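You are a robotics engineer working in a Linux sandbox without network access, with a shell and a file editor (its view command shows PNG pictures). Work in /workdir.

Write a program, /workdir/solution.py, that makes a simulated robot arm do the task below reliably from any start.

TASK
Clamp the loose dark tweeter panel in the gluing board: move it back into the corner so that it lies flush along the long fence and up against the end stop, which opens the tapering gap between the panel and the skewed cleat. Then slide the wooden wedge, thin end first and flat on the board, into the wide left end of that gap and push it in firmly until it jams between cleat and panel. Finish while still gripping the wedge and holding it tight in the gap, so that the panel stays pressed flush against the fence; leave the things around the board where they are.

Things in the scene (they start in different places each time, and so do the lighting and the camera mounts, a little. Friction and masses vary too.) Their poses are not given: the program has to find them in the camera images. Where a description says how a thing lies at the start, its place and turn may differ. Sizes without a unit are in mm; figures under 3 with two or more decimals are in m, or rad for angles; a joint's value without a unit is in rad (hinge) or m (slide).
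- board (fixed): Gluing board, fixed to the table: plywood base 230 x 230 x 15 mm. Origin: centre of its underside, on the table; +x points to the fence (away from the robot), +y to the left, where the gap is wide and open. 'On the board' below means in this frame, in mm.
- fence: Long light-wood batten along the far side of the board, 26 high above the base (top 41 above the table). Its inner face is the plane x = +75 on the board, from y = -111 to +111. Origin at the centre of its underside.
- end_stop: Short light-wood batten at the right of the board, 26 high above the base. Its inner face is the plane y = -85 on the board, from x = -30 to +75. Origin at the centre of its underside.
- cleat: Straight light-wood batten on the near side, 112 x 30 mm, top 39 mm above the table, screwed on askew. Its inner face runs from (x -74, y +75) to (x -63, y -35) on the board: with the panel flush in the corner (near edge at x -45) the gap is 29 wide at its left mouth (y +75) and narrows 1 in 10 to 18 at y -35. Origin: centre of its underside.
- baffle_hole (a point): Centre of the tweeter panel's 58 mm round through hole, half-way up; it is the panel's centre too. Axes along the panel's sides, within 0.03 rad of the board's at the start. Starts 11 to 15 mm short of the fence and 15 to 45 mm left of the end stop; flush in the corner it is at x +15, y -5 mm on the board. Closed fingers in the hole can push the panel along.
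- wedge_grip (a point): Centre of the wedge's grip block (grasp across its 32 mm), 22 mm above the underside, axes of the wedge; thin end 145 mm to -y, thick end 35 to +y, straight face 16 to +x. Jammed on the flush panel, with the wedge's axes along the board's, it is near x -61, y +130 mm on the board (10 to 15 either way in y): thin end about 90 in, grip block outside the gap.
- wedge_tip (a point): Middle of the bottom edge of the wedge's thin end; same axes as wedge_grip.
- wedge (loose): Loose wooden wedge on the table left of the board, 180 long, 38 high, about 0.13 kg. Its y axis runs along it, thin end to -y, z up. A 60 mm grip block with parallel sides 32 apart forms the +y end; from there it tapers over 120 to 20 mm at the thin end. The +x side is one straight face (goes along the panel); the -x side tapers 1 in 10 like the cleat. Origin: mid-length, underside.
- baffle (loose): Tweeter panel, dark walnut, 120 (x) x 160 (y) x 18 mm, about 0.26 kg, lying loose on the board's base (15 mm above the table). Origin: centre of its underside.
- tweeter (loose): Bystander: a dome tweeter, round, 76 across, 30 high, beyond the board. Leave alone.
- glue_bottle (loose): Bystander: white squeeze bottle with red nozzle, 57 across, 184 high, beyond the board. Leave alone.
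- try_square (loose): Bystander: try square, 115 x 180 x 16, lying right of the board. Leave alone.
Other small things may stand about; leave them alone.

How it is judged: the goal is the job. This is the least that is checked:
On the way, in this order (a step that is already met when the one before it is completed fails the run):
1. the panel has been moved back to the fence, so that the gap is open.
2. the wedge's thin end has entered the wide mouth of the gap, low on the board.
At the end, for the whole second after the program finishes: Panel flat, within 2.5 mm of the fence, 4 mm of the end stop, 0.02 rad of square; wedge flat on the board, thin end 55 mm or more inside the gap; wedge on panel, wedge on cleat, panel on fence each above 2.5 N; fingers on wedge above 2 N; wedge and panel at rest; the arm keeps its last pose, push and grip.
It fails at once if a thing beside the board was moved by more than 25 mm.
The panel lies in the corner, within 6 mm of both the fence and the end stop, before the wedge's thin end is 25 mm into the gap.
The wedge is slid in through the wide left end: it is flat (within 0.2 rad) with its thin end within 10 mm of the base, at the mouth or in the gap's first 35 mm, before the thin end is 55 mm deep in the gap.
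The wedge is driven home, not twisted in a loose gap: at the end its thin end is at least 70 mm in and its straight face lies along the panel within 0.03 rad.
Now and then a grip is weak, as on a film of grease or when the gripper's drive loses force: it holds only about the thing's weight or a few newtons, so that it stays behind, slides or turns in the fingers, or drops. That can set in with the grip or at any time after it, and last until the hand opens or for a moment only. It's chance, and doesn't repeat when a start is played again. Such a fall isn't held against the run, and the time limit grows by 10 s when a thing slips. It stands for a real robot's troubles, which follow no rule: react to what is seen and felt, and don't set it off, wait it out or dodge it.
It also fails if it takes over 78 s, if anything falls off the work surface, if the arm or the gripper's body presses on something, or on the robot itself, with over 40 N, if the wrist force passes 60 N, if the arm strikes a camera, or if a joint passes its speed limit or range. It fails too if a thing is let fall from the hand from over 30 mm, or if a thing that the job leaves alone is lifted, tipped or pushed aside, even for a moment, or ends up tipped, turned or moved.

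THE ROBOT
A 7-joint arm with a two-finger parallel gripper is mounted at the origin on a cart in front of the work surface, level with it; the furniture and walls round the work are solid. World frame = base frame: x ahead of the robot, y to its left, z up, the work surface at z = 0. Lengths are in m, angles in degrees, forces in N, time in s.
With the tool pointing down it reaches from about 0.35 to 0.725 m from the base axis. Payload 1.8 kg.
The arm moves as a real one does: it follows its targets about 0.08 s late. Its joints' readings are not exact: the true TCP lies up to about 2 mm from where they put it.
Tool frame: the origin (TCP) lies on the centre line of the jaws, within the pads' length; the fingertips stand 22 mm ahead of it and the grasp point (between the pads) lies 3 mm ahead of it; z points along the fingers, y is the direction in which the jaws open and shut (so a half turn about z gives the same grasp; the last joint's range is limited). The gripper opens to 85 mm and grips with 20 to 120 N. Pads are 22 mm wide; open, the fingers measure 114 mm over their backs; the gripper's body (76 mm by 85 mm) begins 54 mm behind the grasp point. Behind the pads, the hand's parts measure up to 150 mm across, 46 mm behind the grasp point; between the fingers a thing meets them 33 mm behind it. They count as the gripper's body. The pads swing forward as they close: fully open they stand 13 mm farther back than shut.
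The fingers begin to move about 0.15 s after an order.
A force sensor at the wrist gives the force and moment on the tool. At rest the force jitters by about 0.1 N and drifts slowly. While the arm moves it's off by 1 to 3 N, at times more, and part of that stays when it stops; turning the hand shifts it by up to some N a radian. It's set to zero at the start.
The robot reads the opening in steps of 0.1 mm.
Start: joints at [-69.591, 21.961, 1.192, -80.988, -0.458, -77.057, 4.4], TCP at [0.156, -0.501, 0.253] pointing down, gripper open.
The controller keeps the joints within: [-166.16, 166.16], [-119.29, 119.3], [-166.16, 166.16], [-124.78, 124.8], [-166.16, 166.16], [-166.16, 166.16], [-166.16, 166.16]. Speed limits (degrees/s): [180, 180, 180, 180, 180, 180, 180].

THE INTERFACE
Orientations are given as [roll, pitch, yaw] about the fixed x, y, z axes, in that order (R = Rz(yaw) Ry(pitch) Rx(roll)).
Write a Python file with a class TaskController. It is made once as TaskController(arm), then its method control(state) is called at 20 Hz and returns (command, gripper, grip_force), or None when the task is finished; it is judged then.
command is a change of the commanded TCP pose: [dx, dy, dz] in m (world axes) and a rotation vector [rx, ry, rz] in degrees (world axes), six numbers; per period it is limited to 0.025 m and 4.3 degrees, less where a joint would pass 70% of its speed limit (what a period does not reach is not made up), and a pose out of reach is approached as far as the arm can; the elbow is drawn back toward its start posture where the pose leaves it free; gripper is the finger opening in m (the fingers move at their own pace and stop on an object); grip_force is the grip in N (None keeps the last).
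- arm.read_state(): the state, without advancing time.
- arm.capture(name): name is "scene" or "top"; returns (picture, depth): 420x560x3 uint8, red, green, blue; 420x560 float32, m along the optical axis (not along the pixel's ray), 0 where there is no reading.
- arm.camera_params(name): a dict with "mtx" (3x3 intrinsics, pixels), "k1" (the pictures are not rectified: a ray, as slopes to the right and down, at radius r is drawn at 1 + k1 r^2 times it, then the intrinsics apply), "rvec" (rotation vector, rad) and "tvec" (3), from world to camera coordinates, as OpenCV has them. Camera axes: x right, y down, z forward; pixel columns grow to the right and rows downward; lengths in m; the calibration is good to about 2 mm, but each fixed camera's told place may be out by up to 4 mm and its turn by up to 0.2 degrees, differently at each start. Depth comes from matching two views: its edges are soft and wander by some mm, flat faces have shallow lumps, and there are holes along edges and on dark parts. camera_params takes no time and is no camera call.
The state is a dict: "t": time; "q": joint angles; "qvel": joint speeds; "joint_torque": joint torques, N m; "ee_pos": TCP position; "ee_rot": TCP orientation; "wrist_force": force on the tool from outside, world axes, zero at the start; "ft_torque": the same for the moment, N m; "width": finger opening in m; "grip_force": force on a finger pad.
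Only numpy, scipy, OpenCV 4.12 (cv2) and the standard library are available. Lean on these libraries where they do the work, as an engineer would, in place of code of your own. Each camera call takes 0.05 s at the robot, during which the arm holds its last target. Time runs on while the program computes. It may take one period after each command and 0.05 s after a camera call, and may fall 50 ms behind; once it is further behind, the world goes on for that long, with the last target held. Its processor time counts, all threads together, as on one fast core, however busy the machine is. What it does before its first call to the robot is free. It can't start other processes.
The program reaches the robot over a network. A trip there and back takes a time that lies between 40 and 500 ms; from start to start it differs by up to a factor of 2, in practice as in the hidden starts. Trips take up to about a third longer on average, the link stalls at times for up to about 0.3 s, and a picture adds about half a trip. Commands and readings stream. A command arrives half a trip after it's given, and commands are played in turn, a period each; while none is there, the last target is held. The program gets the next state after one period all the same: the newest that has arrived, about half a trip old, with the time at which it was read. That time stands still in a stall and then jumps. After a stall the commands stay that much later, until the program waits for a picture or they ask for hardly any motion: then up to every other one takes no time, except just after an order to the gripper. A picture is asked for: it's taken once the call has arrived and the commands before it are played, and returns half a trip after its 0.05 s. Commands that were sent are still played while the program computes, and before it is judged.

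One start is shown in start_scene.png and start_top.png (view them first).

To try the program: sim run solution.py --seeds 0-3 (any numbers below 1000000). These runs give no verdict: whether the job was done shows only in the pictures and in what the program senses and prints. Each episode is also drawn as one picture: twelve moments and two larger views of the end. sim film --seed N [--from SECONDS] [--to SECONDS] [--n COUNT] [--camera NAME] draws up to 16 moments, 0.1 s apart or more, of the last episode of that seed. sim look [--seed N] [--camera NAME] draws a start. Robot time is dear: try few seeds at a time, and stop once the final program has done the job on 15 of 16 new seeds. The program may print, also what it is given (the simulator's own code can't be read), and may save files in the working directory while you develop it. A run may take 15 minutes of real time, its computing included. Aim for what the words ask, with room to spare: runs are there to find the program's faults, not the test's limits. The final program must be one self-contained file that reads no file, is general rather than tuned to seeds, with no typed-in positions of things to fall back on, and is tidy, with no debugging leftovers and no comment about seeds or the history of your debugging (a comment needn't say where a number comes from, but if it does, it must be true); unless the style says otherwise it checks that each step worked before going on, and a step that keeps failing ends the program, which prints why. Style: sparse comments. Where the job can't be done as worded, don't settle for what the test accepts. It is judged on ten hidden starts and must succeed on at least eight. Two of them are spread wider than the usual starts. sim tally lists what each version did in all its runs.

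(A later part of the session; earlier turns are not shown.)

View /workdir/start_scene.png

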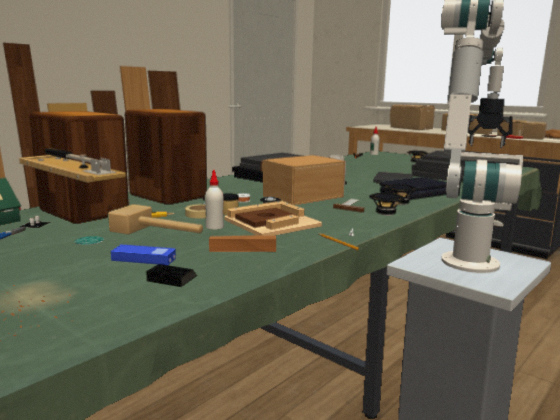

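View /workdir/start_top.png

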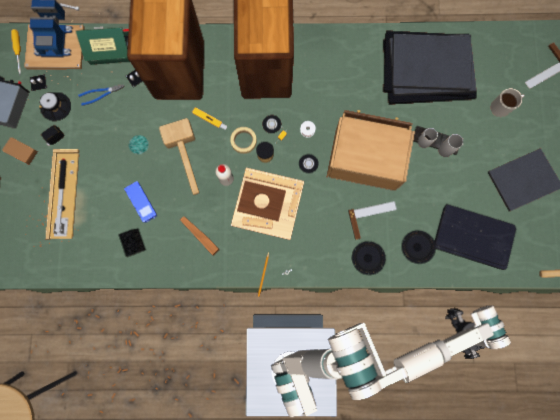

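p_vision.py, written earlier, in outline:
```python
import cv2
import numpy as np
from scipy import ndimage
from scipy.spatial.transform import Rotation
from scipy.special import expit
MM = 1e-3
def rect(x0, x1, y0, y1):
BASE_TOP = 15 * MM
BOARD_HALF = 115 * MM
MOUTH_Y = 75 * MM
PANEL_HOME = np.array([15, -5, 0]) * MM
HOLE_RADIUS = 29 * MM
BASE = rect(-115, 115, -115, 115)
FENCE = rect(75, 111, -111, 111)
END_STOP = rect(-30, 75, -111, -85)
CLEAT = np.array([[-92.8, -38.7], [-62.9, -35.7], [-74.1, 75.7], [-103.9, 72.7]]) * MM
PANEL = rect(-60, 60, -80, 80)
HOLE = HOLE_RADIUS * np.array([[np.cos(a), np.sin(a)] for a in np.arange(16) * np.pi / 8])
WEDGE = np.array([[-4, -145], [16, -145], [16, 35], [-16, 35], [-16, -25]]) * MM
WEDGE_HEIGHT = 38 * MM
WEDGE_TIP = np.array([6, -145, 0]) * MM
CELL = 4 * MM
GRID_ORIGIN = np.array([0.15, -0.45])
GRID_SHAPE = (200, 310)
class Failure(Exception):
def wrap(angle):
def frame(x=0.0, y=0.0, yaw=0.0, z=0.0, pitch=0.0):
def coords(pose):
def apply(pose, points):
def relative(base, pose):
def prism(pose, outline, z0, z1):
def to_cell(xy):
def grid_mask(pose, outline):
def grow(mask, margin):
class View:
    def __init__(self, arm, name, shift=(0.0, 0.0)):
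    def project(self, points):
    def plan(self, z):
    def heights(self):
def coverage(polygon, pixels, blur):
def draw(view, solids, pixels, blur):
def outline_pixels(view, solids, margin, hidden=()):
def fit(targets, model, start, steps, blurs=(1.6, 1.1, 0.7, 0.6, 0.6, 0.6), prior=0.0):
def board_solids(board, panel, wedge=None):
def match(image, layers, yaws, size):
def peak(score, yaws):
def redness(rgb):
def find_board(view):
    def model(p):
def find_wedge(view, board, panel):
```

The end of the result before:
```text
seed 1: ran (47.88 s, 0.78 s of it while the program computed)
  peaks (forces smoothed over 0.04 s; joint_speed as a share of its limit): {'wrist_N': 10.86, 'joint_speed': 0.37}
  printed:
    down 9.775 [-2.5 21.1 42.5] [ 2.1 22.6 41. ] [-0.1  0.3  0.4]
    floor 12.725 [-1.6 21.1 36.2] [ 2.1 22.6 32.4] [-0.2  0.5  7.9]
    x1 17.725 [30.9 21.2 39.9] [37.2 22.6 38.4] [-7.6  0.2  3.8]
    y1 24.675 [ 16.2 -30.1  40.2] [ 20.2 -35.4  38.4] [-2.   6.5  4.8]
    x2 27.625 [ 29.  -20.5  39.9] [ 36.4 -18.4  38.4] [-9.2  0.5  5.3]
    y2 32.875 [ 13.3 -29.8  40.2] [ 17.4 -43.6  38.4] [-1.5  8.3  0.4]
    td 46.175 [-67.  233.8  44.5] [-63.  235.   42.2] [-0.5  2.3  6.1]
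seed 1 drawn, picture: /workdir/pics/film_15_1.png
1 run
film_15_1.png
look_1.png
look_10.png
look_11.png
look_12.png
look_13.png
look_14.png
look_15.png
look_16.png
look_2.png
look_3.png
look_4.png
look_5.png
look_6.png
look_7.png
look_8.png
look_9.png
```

View /workdir/pics/film_15_1.png

```bash
cd /workdir; cat > l1.py <<'E'
import pickle,numpy as np
from p_vision import *
np.set_printoptions(suppress=True,linewidth=200,precision=2)
log,pics,b=pickle.load(open('data/e1.pkl','rb')); bi=np.linalg.inv(b); R=b[:3,:3]
for i,(tag,p,r,s) in enumerate(log):
    if i%(3 if tag in('close','lift','y2','td') else 5)==0:
        e=(Rotation.from_euler('xyz',s['ee_rot'],degrees=True)*Rotation.from_rotvec(r).inv()).as_rotvec(degrees=True)@R
        print(tag,i,'%.2f'%s['t'],(apply(bi,p)*1e3).round(1),((s['ee_pos']-p)@R*1e3).round(1),e,(s['wrist_force']@R).round(1),s['ft_torque']@R,'%.1f %.0f'%(s['width']*1e3,s['grip_force']))
E
python3 l1.py
```

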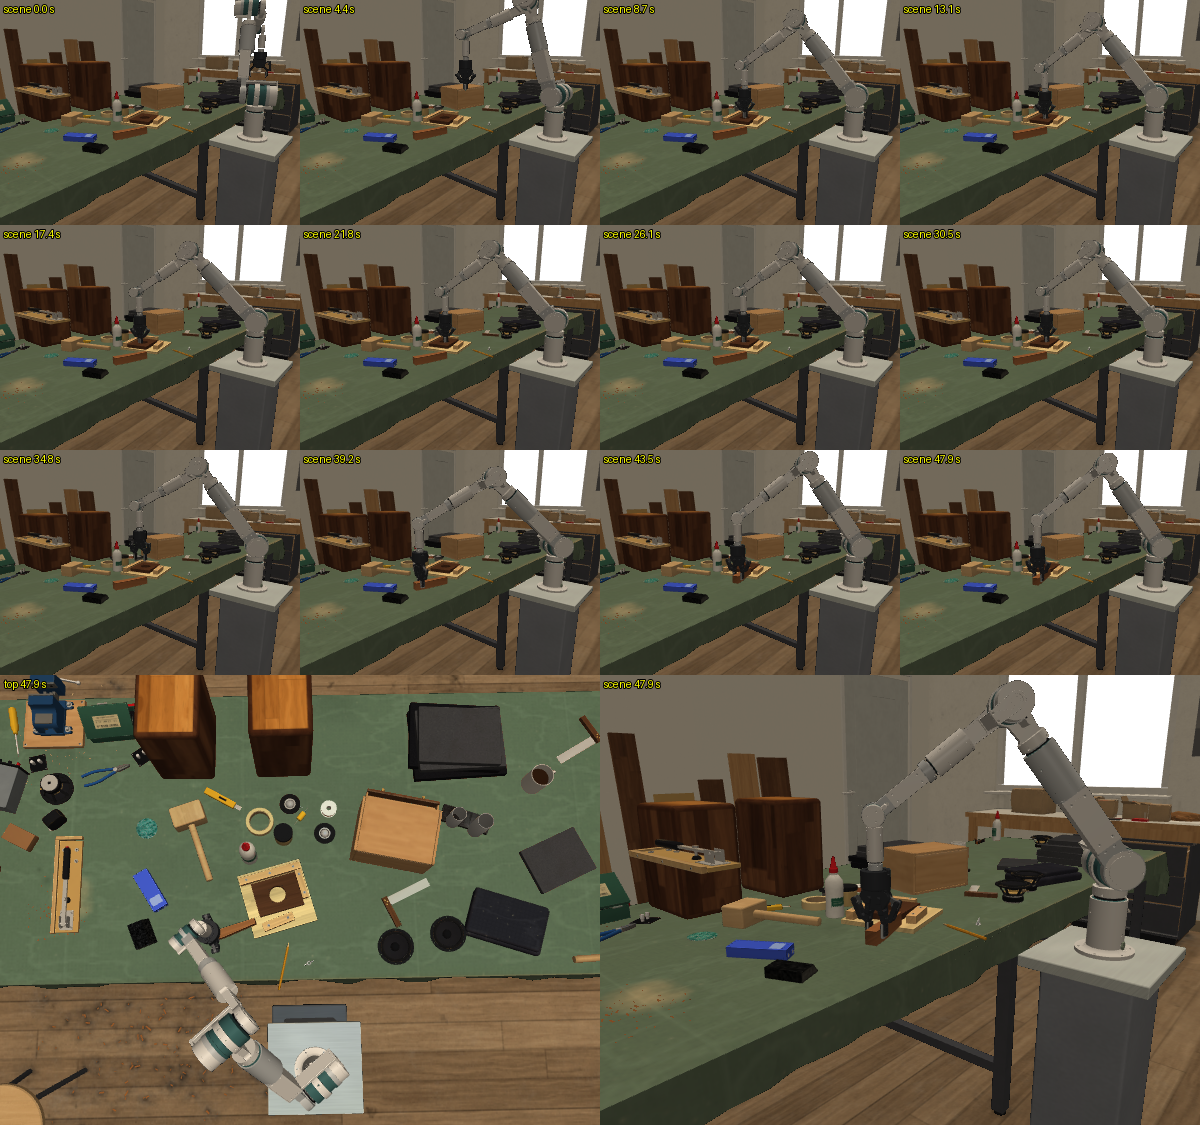

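```text
 0 0.00 [-569.  -491.3  251.5] [0. 0. 0.] [ 0. -0.  0.] [0. 0. 0.] [ 0.   -0.01  0.  ] 85.4 0
fly 5 1.41 [-564.1 -486.8  251. ] [-5.1 -4.5  1.3] [-0.11  0.05 -0.12] [ 0.4 -0.   0.2] [-0.  0.  0.] 83.1 0
fly 10 1.66 [-549.3 -473.5  249.7] [-13.2 -10.5   2.6] [-0.32  0.25 -0.38] [-0.1  0.9 -0.4] [-0.01 -0.01 -0.01] 47.8 0
fly 15 1.91 [-525.3 -451.9  247.5] [-18.7 -15.1   3.2] [-0.3   0.39 -0.35] [0.5 0.2 0.7] [-0.01 -0.01 -0.01] 8.5 0
fly 20 2.16 [-492.8 -422.7  244.6] [-24.9 -19.4   3.8] [-0.31  0.49 -0.53] [ 0.7  0.5 -0.6] [ 0.01  0.01 -0.01] 0.0 0
fly 25 2.41 [-453.  -386.9  241. ] [-29.  -23.2   4.4] [-0.32  0.45 -0.67] [-0.1 -0.8  0.7] [-0.01 -0.    0.  ] 0.0 0
fly 30 2.66 [-407.4 -345.8  236.9] [-32.3 -26.3   4.8] [-0.33  0.42 -0.85] [0.2 0.  1.6] [ 0.01  0.01 -0.01] 0.0 0
fly 35 2.91 [-357.4 -300.9  232.4] [-34.5 -28.5   5.1] [-0.34  0.39 -0.96] [-0.6 -0.4 -0.2] [ 0.01 -0.01 -0.01] 0.0 0
fly 40 3.16 [-304.8 -253.5  227.7] [-35.8 -29.8   5.3] [-0.34  0.37 -0.95] [ 0.5 -0.9  0.1] [ 0.   -0.    0.02] 0.0 0
fly 45 3.41 [-251.5 -205.6  222.9] [-36.1 -30.1   6.7] [-0.49  0.25 -0.91] [ 0.9 -0.9  0.7] [-0.03 -0.01  0.  ] 0.0 0
fly 50 3.66 [-199.3 -158.6  218.2] [-38.3 -26.9   4.8] [-0.23  0.69 -0.81] [-0.2  0.1 -1.2] [-0.   -0.02  0.  ] 0.0 0
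fly 55 3.91 [-150.  -114.3  213.7] [-35.8 -25.7   4.7] [-0.32  0.56 -0.76] [-1.7  0.6 -0.9] [ 0.01 -0.01 -0.01] 0.0 0
fly 60 4.16 [-105.4  -74.1  209.7] [-32.1 -23.1   4.5] [-0.35  0.42 -0.73] [0.6 0.1 0.6] [ 0.03 -0.01 -0.  ] 0.0 0
fly 65 4.41 [-67.  -39.6 206.2] [-28.2 -18.9   4.2] [-0.35  0.43 -0.63] [-0.4  0.5  1.4] [ 0.02 -0.02  0.01] 0.0 0
fly 70 4.66 [-36.1 -11.8 203.4] [-23.7 -14.5   3.8] [-0.35  0.43 -0.62] [ 0.8 -0.8 -0.2] [ 0.01 -0.02 -0.01] 0.0 0
fly 75 4.91 [-13.9   8.2 201.4] [-18.5  -9.1   3.4] [-0.31  0.44 -0.55] [-0.3 -0.1 -0.3] [ 0.01 -0.01 -0.01] 0.0 0
fly 80 5.16 [ -1.1  19.7 200.3] [-11.3  -4.9   2.6] [-0.22  0.45 -0.34] [-0.3 -0.3  0.3] [ 0.01 -0.01 -0.  ] 0.0 0
fly 85 5.41 [  2.1  22.6 199. ] [-5.  -2.4  2.9] [-0.35  0.46 -0.42] [-0.3 -0.1 -0.3] [ 0.   -0.01 -0.01] 0.0 0
fly 90 5.66 [  2.1  22.6 166.2] [-2.4 -2.8 28.2] [-0.42  0.21 -0.49] [ 0.5 -0.5  0.9] [-0.02 -0.02 -0.01] 0.0 0
fly 95 5.91 [  2.1  22.6 109.4] [-1.7 -2.2 37.5] [-0.27  0.16 -0.51] [-0.8  1.3 -0.4] [ 0. -0.  0.] 0.0 0
fly 100 6.16 [ 2.1 22.6 69.1] [-2.  -1.7 22.7] [-0.19  0.26 -0.48] [ 0.7  0.3 -0.9] [ 0.02  0.01 -0.  ] 0.0 0
fly 105 6.41 [ 2.1 22.6 65. ] [-3.  -2.   2.5] [-0.28  0.37 -0.46] [-0.1  0.2 -0. ] [-0.01 -0.01  0.  ] 0.0 0
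fly 110 6.66 [ 2.1 22.6 65. ] [-4.  -1.6  2. ] [-0.28  0.44 -0.41] [-0.1  0.   0. ] [ 0.   -0.02  0.  ] 0.0 0
down 115 7.22 [ 2.1 22.6 65. ] [-5.3 -1.6  1. ] [-0.28  0.61 -0.39] [-0.1 -0.2 -0.2] [-0.   -0.02 -0.01] 0.0 0
down 120 7.47 [ 2.1 22.6 62.6] [-4.4 -1.6  3.4] [-0.28  0.5  -0.39] [-0.1  0.   0.5] [-0.   -0.02 -0.02] 0.0 0
down 125 7.72 [ 2.1 22.6 59.6] [-4.2 -1.5  3.5] [-0.27  0.48 -0.39] [ 0.1 -0.1  0.3] [ 0.   -0.01  0.01] 0.0 0
down 130 7.97 [ 2.1 22.6 56.6] [-3.8 -1.5  3.7] [-0.27  0.44 -0.4 ] [ 0.2 -0.1  0.4] [ 0.01 -0.01 -0.01] 0.0 0
down 135 8.22 [ 2.1 22.6 53.6] [-3.5 -1.5  4. ] [-0.27  0.4  -0.4 ] [ 0.1  0.3 -0.1] [ 0.   -0.01  0.  ] 0.0 0
down 140 8.47 [ 2.1 22.6 50.6] [-3.  -1.5  4.2] [-0.26  0.35 -0.4 ] [-0.   0.1 -0.1] [ 0.01 -0.01  0.01] 0.0 0
down 145 8.72 [ 2.1 22.6 47.6] [-2.9 -1.5  4.2] [-0.27  0.33 -0.4 ] [-0.1 -0.   0. ] [ 0.01 -0.02 -0.  ] 0.0 0
down 150 8.97 [ 2.1 22.6 44.6] [-3.8 -1.5  3.7] [-0.27  0.43 -0.4 ] [-0.4  0.  -0.1] [ 0.    0.   -0.01] 0.0 0
down 155 9.22 [ 2.1 22.6 41.6] [-4.  -1.5  3.6] [-0.27  0.46 -0.4 ] [ 0.3 -0.1  0.3] [ 0.01 -0.   -0.  ] 0.0 0
down 160 9.47 [ 2.1 22.6 41. ] [-4.1 -1.5  1.7] [-0.27  0.48 -0.4 ] [-0.1  0.   0.1] [ 0.01 -0.    0.  ] 0.0 0
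down 165 9.72 [ 2.1 22.6 41. ] [-4.6 -1.6  1.5] [-0.27  0.52 -0.39] [ 0.1 -0.1  0.1] [-0.   -0.01 -0.  ] 0.0 0
floor 170 9.97 [ 2.1 22.6 41. ] [-5.  -1.6  1.2] [-0.28  0.57 -0.39] [-0.2  0.1  0. ] [ 0.01 -0.01 -0.01] 0.0 0
floor 175 10.22 [ 2.1 22.6 40.4] [-5.4 -1.6  1.6] [-0.28  0.61 -0.39] [ 0.  -0.1  0.3] [ 0.01 -0.01 -0.  ] 0.0 0
floor 180 10.47 [ 2.1 22.6 39.4] [-4.5 -1.6  2.1] [-0.27  0.52 -0.4 ] [ 0.1 -0.1  0.1] [-0.    0.    0.01] 0.0 0
floor 185 10.72 [ 2.1 22.6 38.4] [-4.2 -1.5  2.3] [-0.27  0.48 -0.4 ] [-0. -0. -0.] [ 0.02 -0.01  0.  ] 0.0 0
floor 190 10.97 [ 2.1 22.6 37.4] [-4.1 -1.5  2.4] [-0.27  0.47 -0.4 ] [ 0.2 -0.   0.3] [ 0.   -0.   -0.01] 0.0 0
floor 195 11.22 [ 2.1 22.6 36.4] [-4.  -1.5  2.4] [-0.27  0.46 -0.4 ] [0.1 0.1 0.1] [ 0.01 -0.01  0.  ] 0.0 0
floor 200 11.47 [ 2.1 22.6 35.4] [-3.9 -1.5  2.5] [-0.27  0.45 -0.4 ] [ 0.1 -0.2 -0. ] [ 0.01 -0.02 -0.01] 0.0 0
floor 205 11.72 [ 2.1 22.6 34.4] [-3.8 -1.5  2.5] [-0.27  0.44 -0.4 ] [-0.1 -0.3  0.1] [ 0.01 -0.02 -0.  ] 0.0 0
floor 210 11.97 [ 2.1 22.6 33.4] [-3.7 -1.5  2.9] [-0.28  0.43 -0.39] [-0.2 -0.1  1.7] [ 0.03  0.01 -0.01] -0.0 1
floor 215 12.22 [ 2.1 22.6 32.4] [-3.7 -1.5  3.8] [-0.32  0.43 -0.35] [-0.2  0.3  6.7] [ 0.11  0.02 -0.01] 0.0 3
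floor 220 12.47 [ 2.1 22.6 32.4] [-3.7 -1.5  3.8] [-0.33  0.43 -0.34] [-0.2  0.5  8.2] [0.15 0.02 0.01] 0.0 4
floor 225 12.72 [ 2.1 22.6 32.4] [-3.7 -1.5  3.8] [-0.33  0.43 -0.34] [-0.2  0.5  8. ] [ 0.12  0.02 -0.01] 0.0 4
up 230 12.97 [ 2.3 22.6 38.4] [-3.9 -1.5 -2.1] [-0.31  0.47 -0.35] [ 0. -0.  4.] [ 0.04 -0.03  0.01] -0.0 2
up 235 13.22 [ 8.7 22.6 38.4] [-10.1  -1.2   0. ] [-0.24  0.76 -0.42] [ 0.3 -0.3  0.2] [-0.01 -0.01  0.01] 0.0 0
up 240 13.47 [16.3 22.6 38.4] [-7.4 -1.6  3.2] [-0.32  0.27 -0.37] [-0.5 -0.1  0.3] [-0.   -0.01  0.01] 0.0 0
x1 245 13.72 [17.1 22.6 38.4] [-3.9 -1.4  2.1] [-0.28  0.4  -0.38] [-0.   0.1 -0.2] [ 0.   -0.02  0.01] 0.0 0
x1 250 13.97 [17.7 22.6 38.4] [-4.6 -1.6  1.9] [-0.28  0.45 -0.39] [ 0.   0.1 -0.1] [ 0.01 -0.01 -0.01] 0.0 0
x1 255 14.22 [19.2 22.6 38.4] [-4.9 -1.5  1.8] [-0.28  0.46 -0.4 ] [-0.1  0.1  0.3] [ 0.01  0.01 -0.01] 0.0 0
x1 260 14.47 [20.7 22.6 38.4] [-4.9 -1.8  1.8] [-0.28  0.46 -0.43] [-0.3  0.4 -0.2] [ 0.02 -0.01 -0.01] 0.0 0
x1 265 14.72 [22.2 22.6 38.4] [-6.  -1.7  1.8] [-0.29  0.68 -0.42] [-0.3  0.1  0.1] [-0.    0.03 -0.  ] 0.0 0
x1 270 14.97 [23.7 22.6 38.4] [-5.9 -1.9  1.7] [-0.26  0.62 -0.01] [-1.6 -0.   0.8] [0.01 0.23 0.  ] -0.0 1
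x1 275 15.22 [25.2 22.6 38.4] [-5.2 -1.8  1.7] [-0.26  0.51 -0.27] [-1.5 -0.2  0.2] [-0.01  0.23  0.01] -0.0 1
x1 280 15.47 [26.7 22.6 38.4] [-5.  -1.7  1.7] [-0.27  0.48 -0.36] [-1.4 -0.3  0.4] [-0.03  0.2   0.01] -0.0 1
x1 285 15.72 [28.2 22.6 38.4] [-5.  -1.7  1.8] [-0.27  0.47 -0.39] [-1.5 -0.1 -0.1] [-0.    0.21  0.01] -0.0 1
x1 290 15.97 [29.7 22.6 38.4] [-5.  -1.7  1.8] [-0.27  0.47 -0.4 ] [-1.6 -0.2  0.1] [-0.01  0.21  0.01] -0.0 1
x1 295 16.23 [31.2 22.6 38.4] [-4.9 -1.6  1.8] [-0.27  0.47 -0.4 ] [-1.7  0.   0.1] [-0.01  0.21 -0.  ] -0.0 1
x1 300 16.48 [32.7 22.6 38.4] [-4.9 -1.6  1.8] [-0.26  0.47 -0.41] [-1.6 -0.  -0.1] [-0.    0.21 -0.  ] -0.0 1
x1 305 16.73 [34.2 22.6 38.4] [-5.4 -1.6  1.7] [-0.26  0.53 -0.42] [-2.5  0.3  0.7] [0.01 0.38 0.  ] -0.0 1
x1 310 16.98 [35.7 22.6 38.4] [-5.3 -1.5  1.7] [-0.25  0.53 -0.41] [-3.1 -0.   0.8] [-0.    0.48  0.  ] -0.0 1
x1 315 17.23 [37.2 22.6 38.4] [-6.4 -1.4  1.5] [-0.23  0.69 -0.44] [-6.3  0.2  2.6] [0.04 1.05 0.03] -0.0 3
x1 320 17.48 [37.2 22.6 38.4] [-6.3 -1.4  1.5] [-0.22  0.8  -0.46] [-7.6  0.2  3.7] [0.04 1.29 0.04] -0.0 3
x1 325 17.73 [37.2 22.6 38.4] [-6.3 -1.4  1.5] [-0.22  0.8  -0.46] [-7.6  0.3  3.7] [0.04 1.28 0.04] -0.0 3
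x1 330 17.98 [30.9 22.6 38.4] [-0.  -1.4  1.5] [-0.22  0.8  -0.45] [-7.3  0.3  4.2] [0.06 1.27 0.04] -0.0 3
x1 335 18.23 [21.4 22.6 38.4] [ 4.6 -2.4  0.5] [-0.24  0.12 -0.46] [-0.4 -0.3  0.6] [-0.02  0.01 -0.01] 0.0 0
x1 340 18.48 [20.2 21.3 38.4] [-3.6 -1.   1.6] [-0.26  0.49 -0.47] [-0.3  0.   0.3] [ 0.   -0.02  0.  ] 0.0 0
x1 345 18.73 [20.2 14.1 38.4] [-3.9  6.5  1.8] [-0.27  0.46 -0.1 ] [ 0.  -0.2  0.1] [ 0.   -0.01 -0.01] 0.0 0
x1 350 18.98 [20.2  3.6 38.4] [-3.5  5.5  1.9] [-0.27  0.33 -0.33] [0.  0.7 0.1] [0.02 0.   0.  ] 0.0 0
x1 355 19.23 [20.2 -5.5 38.4] [-4.5  3.1  1.7] [ 0.03  0.38 -0.75] [0.1 1.6 1.7] [0.3  0.   0.01] -0.0 1
x1 360 19.48 [20.2 -9.  38.4] [-4.9  1.4  2. ] [-0.19  0.46 -0.33] [-0.4  0.5 -0.9] [ 0.17  0.01 -0.01] 0.0 0
y1 365 19.73 [20.2 -9.  38.4] [-4.5 -0.7  2.7] [-0.2   0.47 -0.39] [-0.4  1.  -0.9] [ 0.2   0.01 -0.01] 0.0 0
y1 370 19.98 [ 20.2 -10.2  38.4] [-4.5  0.1  2.7] [-0.19  0.55 -0.4 ] [-0.4  1.5  1.5] [0.28 0.01 0.01] -0.0 1
y1 375 20.23 [ 20.2 -11.7  38.4] [-4.3  0.1  2.2] [-0.21  0.52 -0.38] [-0.5  2.3  2. ] [ 0.33  0.09 -0.01] -0.0 1
y1 380 20.48 [ 20.2 -13.2  38.4] [-4.1 -0.3  1.8] [-0.24  0.48 -0.37] [-0.3  1.8  1.5] [ 0.33  0.06 -0.  ] -0.0 1
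y1 385 20.73 [ 20.2 -14.7  38.4] [-4.1 -0.9  1.7] [-0.3   0.47 -0.38] [-0.3  1.4  1.8] [ 0.3   0.01 -0.01] -0.0 1
y1 390 20.98 [ 20.2 -16.2  38.4] [-4.1 -0.7  1.7] [-0.26  0.46 -0.41] [-0.5  1.8  1.6] [ 0.34  0.07 -0.  ] -0.0 1
y1 395 21.23 [ 20.2 -17.7  38.4] [-4.1 -0.5  1.7] [-0.24  0.46 -0.42] [-0.9  1.8  1.4] [0.36 0.13 0.  ] -0.0 1
y1 400 21.47 [ 20.2 -19.2  38.4] [-4.1 -0.4  1.7] [-0.23  0.46 -0.42] [-1.1  2.1  1.9] [ 0.38  0.18 -0.  ] -0.0 1
y1 405 21.73 [ 20.2 -20.7  38.4] [-4.1 -0.9  1.7] [-0.3   0.46 -0.39] [-1.1  1.7  2. ] [0.35 0.15 0.  ] -0.0 1
y1 410 21.98 [ 20.2 -22.2  38.4] [-4.1 -1.   1.7] [-0.31  0.47 -0.39] [-1.1  1.8  1. ] [0.33 0.14 0.  ] -0.0 1
y1 415 22.23 [ 20.2 -23.7  38.4] [-4.1 -1.1  1.7] [-0.32  0.47 -0.38] [-0.5  1.6  0.8] [ 0.3   0.11 -0.01] -0.0 1
y1 420 22.48 [ 20.2 -25.2  38.4] [-4.1 -1.2  1.7] [-0.35  0.47 -0.37] [-0.4  1.5  0.6] [0.27 0.09 0.01] -0.0 1
y1 425 22.72 [ 20.2 -26.7  38.4] [-4.1 -1.   1.8] [-0.32  0.47 -0.39] [-0.6  1.5  0.3] [0.25 0.07 0.  ] -0.0 1
y1 430 22.98 [ 20.2 -28.2  38.4] [-4.1 -1.   1.8] [-0.31  0.47 -0.4 ] [-0.2  1.5  0.2] [0.23 0.04 0.01] -0.0 1
y1 435 23.23 [ 20.2 -29.7  38.4] [-4.1 -0.1  1.8] [-0.18  0.46 -0.46] [-0.4  2.2  0.5] [ 0.36  0.08 -0.01] -0.0 1
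y1 440 23.48 [ 20.2 -31.2  38.4] [-4.1  1.3  1.8] [ 0.01  0.45 -0.53] [-0.7  3.3  1.3] [ 0.57  0.13 -0.  ] -0.0 2
y1 445 23.73 [ 20.2 -32.7  38.4] [-4.1  2.7  1.8] [ 0.14  0.46 -0.52] [-1.5  5.4  2.8] [ 0.91  0.26 -0.02] -0.0 3
y1 450 23.98 [ 20.2 -34.2  38.4] [-4.1  4.2  1.8] [ 0.3   0.47 -0.54] [-1.6  6.2  3.6] [ 1.05  0.32 -0.  ] -0.0 3
y1 455 24.23 [ 20.2 -35.4  38.4] [-4.   5.3  1.8] [ 0.46  0.47 -0.67] [-2.1  6.9  4.2] [ 1.16  0.37 -0.01] -0.0 3
y1 460 24.48 [ 20.2 -35.4  38.4] [-4.   5.3  1.8] [ 0.51  0.47 -0.73] [-2.2  7.   4.2] [ 1.21  0.39 -0.02] -0.0 3
y1 465 24.73 [ 20.2 -35.1  38.4] [-4.   5.   1.8] [ 0.51  0.47 -0.74] [-2.2  7.1  4.3] [ 1.21  0.37 -0.03] -0.0 3
y1 470 24.98 [ 20.2 -26.9  38.4] [-4.  -3.1  1.8] [ 0.38  0.48 -0.79] [-2.3  6.   2.8] [ 1.08  0.41 -0.03] -0.0 3
y1 475 25.23 [ 20.2 -18.7  38.4] [ -2.1 -10.9   2.6] [-0.87  0.32 -0.57] [-0.5  0.6  0.3] [0.09 0.07 0.01] -0.0 0
y1 480 25.48 [ 24.4 -18.4  38.4] [-6.8 -4.3  1.4] [-0.54  0.34 -0.53] [0.1 0.2 0.2] [ 0.03 -0.01  0.  ] 0.0 0
y1 485 25.73 [ 31.9 -18.4  38.4] [-9.  -4.2  2.2] [-0.45  0.5  -0.56] [ 0.  -0.7 -0.3] [-0.01 -0.01 -0.  ] 0.0 0
x2 490 25.98 [ 32.2 -18.4  38.4] [-5.  -2.8  1.8] [-0.27  0.57 -0.54] [-0.4  0.1 -0.2] [0.01 0.03 0.01] -0.0 0
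x2 495 26.23 [ 32.8 -18.4  38.4] [-5.  -2.   1.8] [-0.27  0.53 -0.45] [-0.1 -0.1 -0.1] [ 0.    0.02 -0.  ] -0.0 0
x2 500 26.47 [ 33.8 -18.4  38.4] [-5.5 -2.1  1.6] [-0.21  0.58 -0.52] [-2.4  0.3  1. ] [ 0.05  0.41 -0.  ] -0.0 1
x2 505 26.73 [ 34.8 -18.4  38.4] [-6.2 -2.1  1.5] [-0.24  0.68 -0.51] [-5.7  0.2  3. ] [ 0.04  0.97 -0.04] -0.0 3
x2 510 26.98 [ 35.8 -18.4  38.4] [-7.  -2.1  1.5] [-0.27  0.81 -0.51] [-7.4  0.2  4.1] [ 0.03  1.25 -0.04] -0.0 3
x2 515 27.23 [ 36.4 -18.4  38.4] [-7.5 -2.1  1.5] [-0.28  0.94 -0.52] [-9.   0.1  5.2] [ 0.03  1.55 -0.07] -0.0 4
x2 520 27.48 [ 36.4 -18.4  38.4] [-7.4 -2.1  1.5] [-0.28  0.97 -0.52] [-9.2  0.2  5.4] [ 0.03  1.58 -0.06] -0.0 4
x2 525 27.73 [ 35.3 -18.4  38.4] [-6.4 -2.1  1.5] [-0.29  0.97 -0.51] [-9.2  0.2  5.3] [ 0.02  1.59 -0.05] -0.0 4
x2 530 27.98 [ 25.8 -18.4  38.4] [ 2.9 -1.8  1. ] [-0.32  0.68 -0.42] [-4.9  0.3  4.4] [ 0.04  0.81 -0.03] -0.0 2
x2 535 28.23 [ 17.7 -18.4  38.4] [1.7 0.3 0.6] [-0.22  0.38 -0.23] [0.5 0.3 0.4] [ 0.01  0.   -0.  ] 0.0 0
x2 540 28.48 [ 17.4 -22.5  38.4] [-3.6  4.1  1.7] [-0.28  0.49 -0.19] [ 0.2 -0.3  0.2] [ 0.01 -0.   -0.  ] 0.0 0
x2 545 28.73 [ 17.4 -30.1  38.4] [-3.8  3.5  1.7] [-0.28  0.37 -0.26] [-0.4  0.2  0.3] [-0.   -0.03  0.01] 0.0 0
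y2 549 28.93 [ 17.4 -30.4  38.4] [-3.9  1.7  1.6] [-0.07  0.32 -0.32] [ 0.3  2.  -0. ] [ 0.14 -0.05 -0.01] 0.0 0
y2 552 29.07 [ 17.4 -30.4  38.4] [-4.1  1.4  1.6] [ 0.1   0.34 -0.53] [ 1.5  2.6 -0.5] [ 0.55 -0.27 -0.02] -0.0 2
y2 555 29.23 [ 17.4 -31.   38.4] [-4.1  2.   1.7] [ 0.06  0.39 -0.46] [ 1.1  3.4 -2.3] [ 0.56 -0.27 -0.01] -0.0 2
y2 558 29.38 [ 17.4 -31.6  38.4] [-4.2  2.5  1.8] [ 0.12  0.42 -0.48] [ 1.2  4.2 -2.9] [ 0.73 -0.26 -0.03] -0.0 2
y2 561 29.52 [ 17.4 -32.2  38.4] [-4.2  3.   1.8] [ 0.21  0.43 -0.53] [ 1.1  4.9 -3.7] [ 0.91 -0.25 -0.04] -0.0 2
y2 564 29.68 [ 17.4 -32.8  38.4] [-4.2  3.6  1.8] [ 0.33  0.43 -0.62] [ 1.   5.4 -3.1] [ 1.   -0.2  -0.04] -0.0 3
y2 567 29.82 [ 17.4 -33.4  38.4] [-4.2  4.1  1.8] [ 0.41  0.43 -0.65] [ 0.8  5.7 -2.8] [ 1.09 -0.18 -0.04] -0.0 3
y2 570 29.98 [ 17.4 -34.   38.4] [-4.2  4.7  1.8] [ 0.48  0.43 -0.68] [ 0.7  6.2 -2.6] [ 1.14 -0.17 -0.05] -0.0 3
y2 573 30.12 [ 17.4 -34.6  38.4] [-4.2  5.2  1.8] [ 0.54  0.43 -0.7 ] [ 0.6  6.5 -2.4] [ 1.19 -0.15 -0.05] -0.0 3
y2 576 30.27 [ 17.4 -35.2  38.4] [-4.1  5.8  1.8] [ 0.61  0.43 -0.72] [ 0.6  6.8 -2.3] [ 1.25 -0.15 -0.06] -0.0 3
y2 579 30.43 [ 17.4 -35.8  38.4] [-4.1  6.4  1.8] [ 0.68  0.43 -0.75] [ 0.7  7.1 -2.1] [ 1.3  -0.13 -0.05] -0.0 3
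y2 582 30.57 [ 17.4 -36.4  38.4] [-4.1  6.9  1.8] [ 0.74  0.43 -0.77] [ 0.6  7.5 -2. ] [ 1.36 -0.12 -0.07] -0.0 3
y2 585 30.73 [ 17.4 -37.   38.4] [-4.1  7.5  1.8] [ 0.81  0.43 -0.79] [ 0.4  7.9 -1.8] [ 1.42 -0.1  -0.06] -0.0 3
y2 588 30.88 [ 17.4 -37.6  38.4] [-4.1  8.1  1.8] [ 0.88  0.43 -0.82] [ 0.4  8.2 -1.6] [ 1.48 -0.08 -0.07] -0.0 4
y2 591 31.02 [ 17.4 -38.2  38.4] [-4.1  8.6  1.8] [ 0.95  0.43 -0.84] [ 0.3  8.5 -1.6] [ 1.54 -0.08 -0.09] -0.0 4
y2 594 31.18 [ 17.4 -38.8  38.4] [-4.1  9.2  1.8] [ 1.    0.43 -0.84] [ 0.2  8.8 -1.2] [ 1.57 -0.03 -0.08] 0.0 4
y2 597 31.32 [ 17.4 -39.4  38.4] [-4.1  9.8  1.8] [ 1.06  0.43 -0.85] [ 0.1  9.  -1.1] [ 1.62 -0.04 -0.09] 0.0 4
y2 600 31.48 [ 17.4 -40.   38.4] [-4.1 10.4  1.8] [ 1.13  0.44 -0.85] [ 0.2  9.2 -0.9] [ 1.66 -0.04 -0.08] 0.0 4
y2 603 31.62 [ 17.4 -40.6  38.4] [-4.1 10.9  1.8] [ 1.19  0.45 -0.86] [ 0.1  9.3 -0.9] [ 1.72 -0.05 -0.09] 0.0 4
y2 606 31.77 [ 17.4 -41.2  38.4] [-4.1 11.5  1.8] [ 1.25  0.46 -0.87] [ 0.1  9.6 -0.7] [ 1.77 -0.05 -0.09] 0.0 4
y2 609 31.93 [ 17.4 -41.8  38.4] [-4.1 12.1  1.8] [ 1.31  0.46 -0.88] [ 0.1  9.9 -0.7] [ 1.8  -0.05 -0.1 ] 0.0 4
y2 612 32.08 [ 17.4 -42.4  38.4] [-4.1 12.7  1.8] [ 1.38  0.47 -0.89] [ 0.1 10.3 -0.6] [ 1.85 -0.06 -0.1 ] 0.0 4
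y2 615 32.23 [ 17.4 -43.   38.4] [-4.1 13.2  1.8] [ 1.44  0.47 -0.9 ] [ 0.  10.4 -0.4] [ 1.89 -0.05 -0.1 ] 0.0 5
y2 618 32.38 [ 17.4 -43.6  38.4] [-4.1 13.8  1.8] [ 1.5   0.48 -0.91] [ 0.2 10.8 -0.3] [ 1.93 -0.08 -0.1 ] 0.0 5
y2 621 32.52 [ 17.4 -43.6  38.4] [-4.1 13.8  1.8] [ 1.56  0.49 -0.92] [ 0.2 11.  -0.1] [ 1.99 -0.07 -0.11] 0.0 5
y2 624 32.67 [ 17.4 -43.6  38.4] [-4.1 13.8  1.8] [ 1.56  0.49 -0.91] [ 0.  11.  -0.2] [ 1.97 -0.07 -0.11] 0.0 5
y2 627 32.83 [ 17.4 -43.6  38.4] [-4.1 13.8  1.8] [ 1.56  0.49 -0.91] [ 0.1 10.9 -0.1] [ 1.97 -0.05 -0.1 ] 0.0 5
y2 630 32.98 [ 17.4 -42.5  38.4] [-4.1 12.6  1.8] [ 1.56  0.49 -0.91] [ 0.  10.9 -0.1] [ 1.97 -0.07 -0.1 ] 0.0 5
y2 633 33.12 [ 17.4 -37.3  38.4] [-4.1  7.5  1.8] [ 1.56  0.49 -0.95] [-0.1 10.9 -0.2] [ 1.98 -0.09 -0.11] 0.0 5
y2 636 33.27 [ 17.4 -30.8  38.4] [-4.1  1.3  1.9] [ 1.04  0.57 -0.81] [-0.   7.9 -2.8] [ 1.5  -0.04 -0.07] 0.0 3
y2 639 33.42 [ 17.4 -26.9  38.4] [-3.4 -2.7  2.5] [ 0.23  0.59 -0.49] [-0.3  4.6 -2.9] [ 0.85 -0.01 -0.03] 0.0 2
out 645 33.72 [ 17.4 -26.6  68.4] [ -3.6  -3.1 -25.1] [-0.3   0.46 -0.46] [ 3.2  3.2 -4. ] [ 0.56 -0.47  0.  ] -0.0 2
out 650 33.98 [ 17.4 -26.6  98.4] [ -5.8 -14.9 -10.9] [-1.64  0.61 -0.5 ] [ 0.2 -2.5  0.2] [-0.09 -0.03  0.  ] 0.0 0
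out 655 34.23 [ 16.4 -13.   98.5] [ -4.1 -18.8   1.4] [-0.73  0.55  0.49] [-1.  -0.1 -0. ] [ 0.01 -0.01  0.01] 2.5 0
out 660 34.48 [13.3 25.8 98.6] [ -0.2 -27.8   2.9] [-0.3   0.31  2.22] [ 0.3 -0.1  0.2] [ 0.01 -0.01  0.01] 39.6 0
out 665 34.73 [ 8.8 83.5 98.9] [  0.8 -38.3   2.9] [-0.27  0.32  3.29] [-1.1 -1.3  0.1] [ 0.01 -0.01 -0.01] 60.0 0
out 670 34.98 [  3.6 150.8  99.2] [ -0.3 -42.4   3.1] [-0.17  0.35  3.81] [-1.6 -1.2  0.3] [-0.01  0.   -0.02] 60.0 0
out 675 35.23 [ -1.6 217.1  99.5] [ -1.6 -40.1   4.6] [-0.07  0.41  3.7 ] [-4.  -0.8  0.7] [ 0.01  0.01 -0.01] 60.0 0
out 680 35.48 [ -5.8 271.6  99.8] [ -3.5 -27.6   4.5] [0.26 0.42 3.13] [-1.7  0.6  1.4] [ 0.08  0.04 -0.03] 60.0 0
out 685 35.73 [ -8.5 305.7 100. ] [ -4.1 -15.8   4.6] [0.19 0.32 1.81] [-3.1 -0.5  0.2] [ 0.04  0.01 -0.03] 60.0 0
out 690 35.98 [ -9.2 314.5 100. ] [-4.8 -2.1  4.3] [0.15 0.34 0.07] [-3.   0.3  0.6] [ 0.02 -0.01 -0.02] 60.0 0
gr 695 36.54 [ -9.2 314.5  99.7] [-4.2 -1.5  2.1] [ 0.03  0.53 -0.38] [-3.   0.   0.1] [ 0.   -0.   -0.01] 60.0 0
gr 700 36.79 [ -9.2 314.5  90.5] [-3.2 -1.2  9.7] [ 0.08  0.45 -0.4 ] [-3.2 -0.2 -0.4] [ 0.01  0.   -0.04] 60.0 0
gr 705 37.04 [ -9.2 314.5  71.6] [-3.1 -1.  14.5] [ 0.12  0.42 -0.4 ] [-3.5 -0.5  0.3] [-0.    0.02 -0.02] 60.0 0
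gr 710 37.29 [ -9.2 314.5  50.1] [-3.9 -1.4 14.2] [ 0.06  0.52 -0.4 ] [-2.5 -0.1  0.1] [ 0.01 -0.   -0.04] 60.0 0
gr 715 37.54 [ -9.2 314.5  34.3] [-4.1 -1.5  9.9] [ 0.04  0.55 -0.4 ] [-2.4  0.1 -0.2] [ 0.01  0.01 -0.04] 60.0 0
gr 720 37.79 [ -9.2 314.5  30. ] [-4.1 -1.6  2.9] [ 0.04  0.55 -0.4 ] [-2.8 -0.  -0.2] [-0.01  0.   -0.02] 60.0 0
gr 725 38.04 [ -9.2 314.5  30. ] [-4.  -1.6  1.7] [ 0.04  0.53 -0.4 ] [-3.   0.1  0.1] [ 0.    0.01 -0.04] 60.0 0
close 726 38.09 [ -9.2 314.5  30. ] [-4.  -1.6  1.7] [ 0.04  0.54 -0.4 ] [-3.   0.1  0.1] [ 0.    0.01 -0.04] 60.0 0
close 729 38.24 [ -9.2 314.5  30. ] [-4.1 -1.6  1.5] [ 0.03  0.56 -0.4 ] [-2.7 -0.   0.1] [-0.01  0.01 -0.04] 60.0 0
close 732 38.39 [ -9.2 314.5  30. ] [-3.8 -2.   1.5] [-0.05  0.5  -0.25] [-2.3 -0.5  0.4] [-0.01 -0.04 -0.02] 43.1 0
close 735 38.54 [ -9.2 314.5  30. ] [-3.3 -2.7  1.8] [-0.01  0.49 -0.53] [-2.9 -0.1  2.1] [-0.02 -0.03 -0.02] 31.2 61
close 738 38.69 [ -9.2 314.5  30. ] [-3.3 -2.6  1.8] [-0.08  0.48 -0.52] [-2.9 -0.2  4.5] [-0.09 -0.05 -0.04] 31.2 61
close 741 38.84 [ -9.2 314.5  30. ] [-3.3 -2.7  1.8] [-0.05  0.51 -0.52] [-3.  -0.2  5.2] [-0.07 -0.02 -0.04] 31.2 61
close 744 38.99 [ -9.2 314.5  30. ] [-3.3 -2.7  1.8] [-0.04  0.51 -0.5 ] [-3.  -0.1  6.7] [-0.08 -0.02 -0.07] 31.2 61
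close 747 39.14 [ -9.2 314.5  30. ] [-3.3 -2.6  1.8] [-0.05  0.52 -0.48] [-3.1  0.   7.2] [-0.08 -0.03 -0.11] 31.2 61
close 750 39.29 [ -9.2 314.5  30. ] [-3.3 -2.6  1.8] [-0.06  0.53 -0.46] [-3.1  0.1  7.6] [-0.07 -0.03 -0.1 ] 31.2 61
lift 753 39.44 [ -9.2 314.5  34.5] [-3.3 -2.6 -2.8] [-0.06  0.54 -0.46] [-2.9  0.   6.7] [-0.06 -0.06 -0.09] 31.2 61
lift 756 39.59 [ -9.2 314.5  44.4] [ -5.3  -2.5 -11.7] [ 0.2   0.94 -0.35] [-2.9  0.  -2.6] [ 0.08 -0.01 -0.04] 31.2 61
lift 759 39.74 [ -9.2 314.5  51.5] [-7.5 -2.6 -9.5] [-0.05  1.08 -0.47] [-3.   0.5 -1.3] [ 0.06 -0.02 -0.03] 31.2 61
lift 762 39.85 [ -9.2 314.5  52. ] [-6.1 -1.7 -2.3] [-0.03  0.77 -0.34] [-3.5  0.1 -0.9] [ 0.06 -0.06 -0.02] 31.2 61
lift 765 40.04 [ -9.2 314.5  52. ] [-5.4 -0.7  0.9] [ 0.05  0.67 -0.33] [-2.9 -0.4 -1.6] [ 0.07 -0.04 -0.04] 31.2 61
lift 768 40.19 [ -9.2 314.5  52. ] [-4.9 -1.   1.1] [ 0.04  0.62 -0.35] [-2.9  0.1 -1.6] [ 0.08 -0.03 -0.03] 31.2 61
lift 771 40.34 [ -9.2 314.5  52. ] [-4.3 -1.4  1.6] [ 0.04  0.55 -0.38] [-2.9 -0.1 -1.4] [ 0.08 -0.05 -0.03] 31.2 61
carry 775 40.89 [-12.8 311.5  52. ] [-0.4  1.5  2. ] [ 0.05  0.53 -2.71] [-3.1  0.4 -1.9] [ 0.07 -0.03 -0.04] 31.2 61
carry 780 41.14 [-31.4 296.1  52. ] [ 9.2 11.5  3.6] [ 0.15  0.37 -8.34] [-1.8  0.2 -1.3] [ 0.11 -0.03 -0.03] 31.2 61
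carry 785 41.39 [-53.4 278.   52. ] [10.2 10.7  4. ] [-0.05  0.28 -8.26] [-1.3 -0.2 -0.1] [ 0.08 -0.02 -0.01] 31.2 61
carry 790 41.64 [-63. 270.  52.] [2.1 2.1 4.3] [-0.14  0.24 -2.43] [-0.8 -0.3 -3. ] [0.08 0.   0.  ] 31.2 61
carry 795 41.89 [-63. 270.  52.] [-2.3 -1.2  3.2] [-0.07  0.31 -0.34] [-0.3  0.1 -1.6] [ 0.12  0.01 -0.  ] 31.2 61
carry 800 42.14 [-63. 270.  52.] [-4.2  0.7  3.3] [-0.14  0.34 -0.14] [-0.3  0.4 -1.1] [ 0.11 -0.   -0.01] 31.2 61
in 805 42.71 [-63. 264.  52.] [-4.3  4.1  1.9] [-0.26  0.48 -0.41] [-0.2  0.3 -1.4] [ 0.1 -0.   0. ] 31.2 61
in 810 42.96 [-63. 241.  52.] [-5.3 13.7 -0.8] [-0.37  0.69 -0.14] [-0.1 -0.3 -2. ] [ 0.1 -0.  -0. ] 31.2 61
td 816 43.58 [-63. 235.  52.] [-3.8 -2.1  1.7] [-0.25  0.44 -0.79] [ 0.4  0.3 -1.6] [ 0.1  -0.07  0.01] 31.2 61
td 819 43.72 [-63. 235.  52.] [-3.4 -3.4  1.7] [-0.3   0.44 -0.65] [-0.1 -0.6 -1.2] [ 0.07  0.   -0.01] 31.2 61
td 822 43.88 [-63.  235.   51.2] [-4.4 -1.8  2.5] [-0.23  0.48 -0.48] [-0.1 -0.3 -1.2] [ 0.09  0.01 -0.  ] 31.2 61
td 825 44.02 [-63.  235.   50.5] [-4.9 -1.1  3.3] [-0.26  0.47 -0.35] [-0.  -0.1 -1.1] [0.1  0.01 0.02] 31.2 61
td 828 44.17 [-63.  235.   49.7] [-4.7 -0.9  4.1] [-0.23  0.38 -0.33] [-0.1 -0.1 -0.9] [ 0.1  -0.01 -0.  ] 31.2 61
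td 831 44.33 [-63. 235.  49.] [-4.7 -1.4  3.4] [-0.26  0.44 -0.36] [ 0.   0.1 -1.5] [ 0.09 -0.01  0.01] 31.2 61
td 834 44.48 [-63.  235.   48.2] [-4.8 -1.7  2.6] [-0.29  0.5  -0.38] [-0.1  0.1 -1.4] [ 0.09 -0.   -0.02] 31.2 61
td 837 44.62 [-63.  235.   47.5] [-4.8 -1.8  2.3] [-0.3   0.53 -0.4 ] [-0.  -0.2 -1.4] [0.09 0.01 0.01] 31.2 61
td 840 44.77 [-63.  235.   46.7] [-4.3 -1.7  2.5] [-0.28  0.48 -0.4 ] [-0.  -0.1 -1.8] [ 0.09 -0.   -0.01] 31.2 61
td 843 44.92 [-63. 235.  46.] [-4.2 -1.6  2.5] [-0.28  0.47 -0.4 ] [-0.1 -0.2 -1.7] [0.09 0.   0.  ] 31.2 61
td 846 45.08 [-63.  235.   45.2] [-4.1 -1.6  2.5] [-0.27  0.47 -0.4 ] [-0.2 -0.1 -1.5] [ 0.09 -0.    0.  ] 31.2 61
td 849 45.23 [-63.  235.   44.5] [-4.  -1.6  2.6] [-0.28  0.45 -0.41] [-0.3 -0.2 -1. ] [ 0.05  0.   -0.01] 31.2 61
td 852 45.38 [-63.  235.   43.7] [-3.8 -1.5  2.8] [-0.34  0.4  -0.48] [-0.  0.  0.] [-0.05 -0.   -0.01] 31.2 61
td 855 45.52 [-63. 235.  43.] [-4.  -1.4  3. ] [-0.39  0.42 -0.4 ] [-0.1  0.1  0.9] [-0.16 -0.04 -0.  ] 31.2 61
td 858 45.67 [-63.  235.   42.2] [-4.6 -1.4  3.2] [-0.42  0.53 -0.12] [-0.3  0.5  2. ] [-0.22 -0.04  0.02] 31.2 61
td 861 45.82 [-63.  235.   42.2] [-4.1 -1.2  2.7] [-0.37  0.45 -0.34] [-0.2  0.8  3.4] [-0.32 -0.03 -0.01] 31.2 61
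td 864 45.98 [-63.  235.   42.2] [-4.  -1.2  2.4] [-0.3   0.44 -0.38] [-0.4  1.2  4.4] [-0.36 -0.02 -0.02] 31.2 61
td 867 46.12 [-63.  235.   42.2] [-4.  -1.2  2.3] [-0.27  0.43 -0.38] [-0.5  1.8  4.7] [-0.36 -0.02 -0.03] 31.2 61
```

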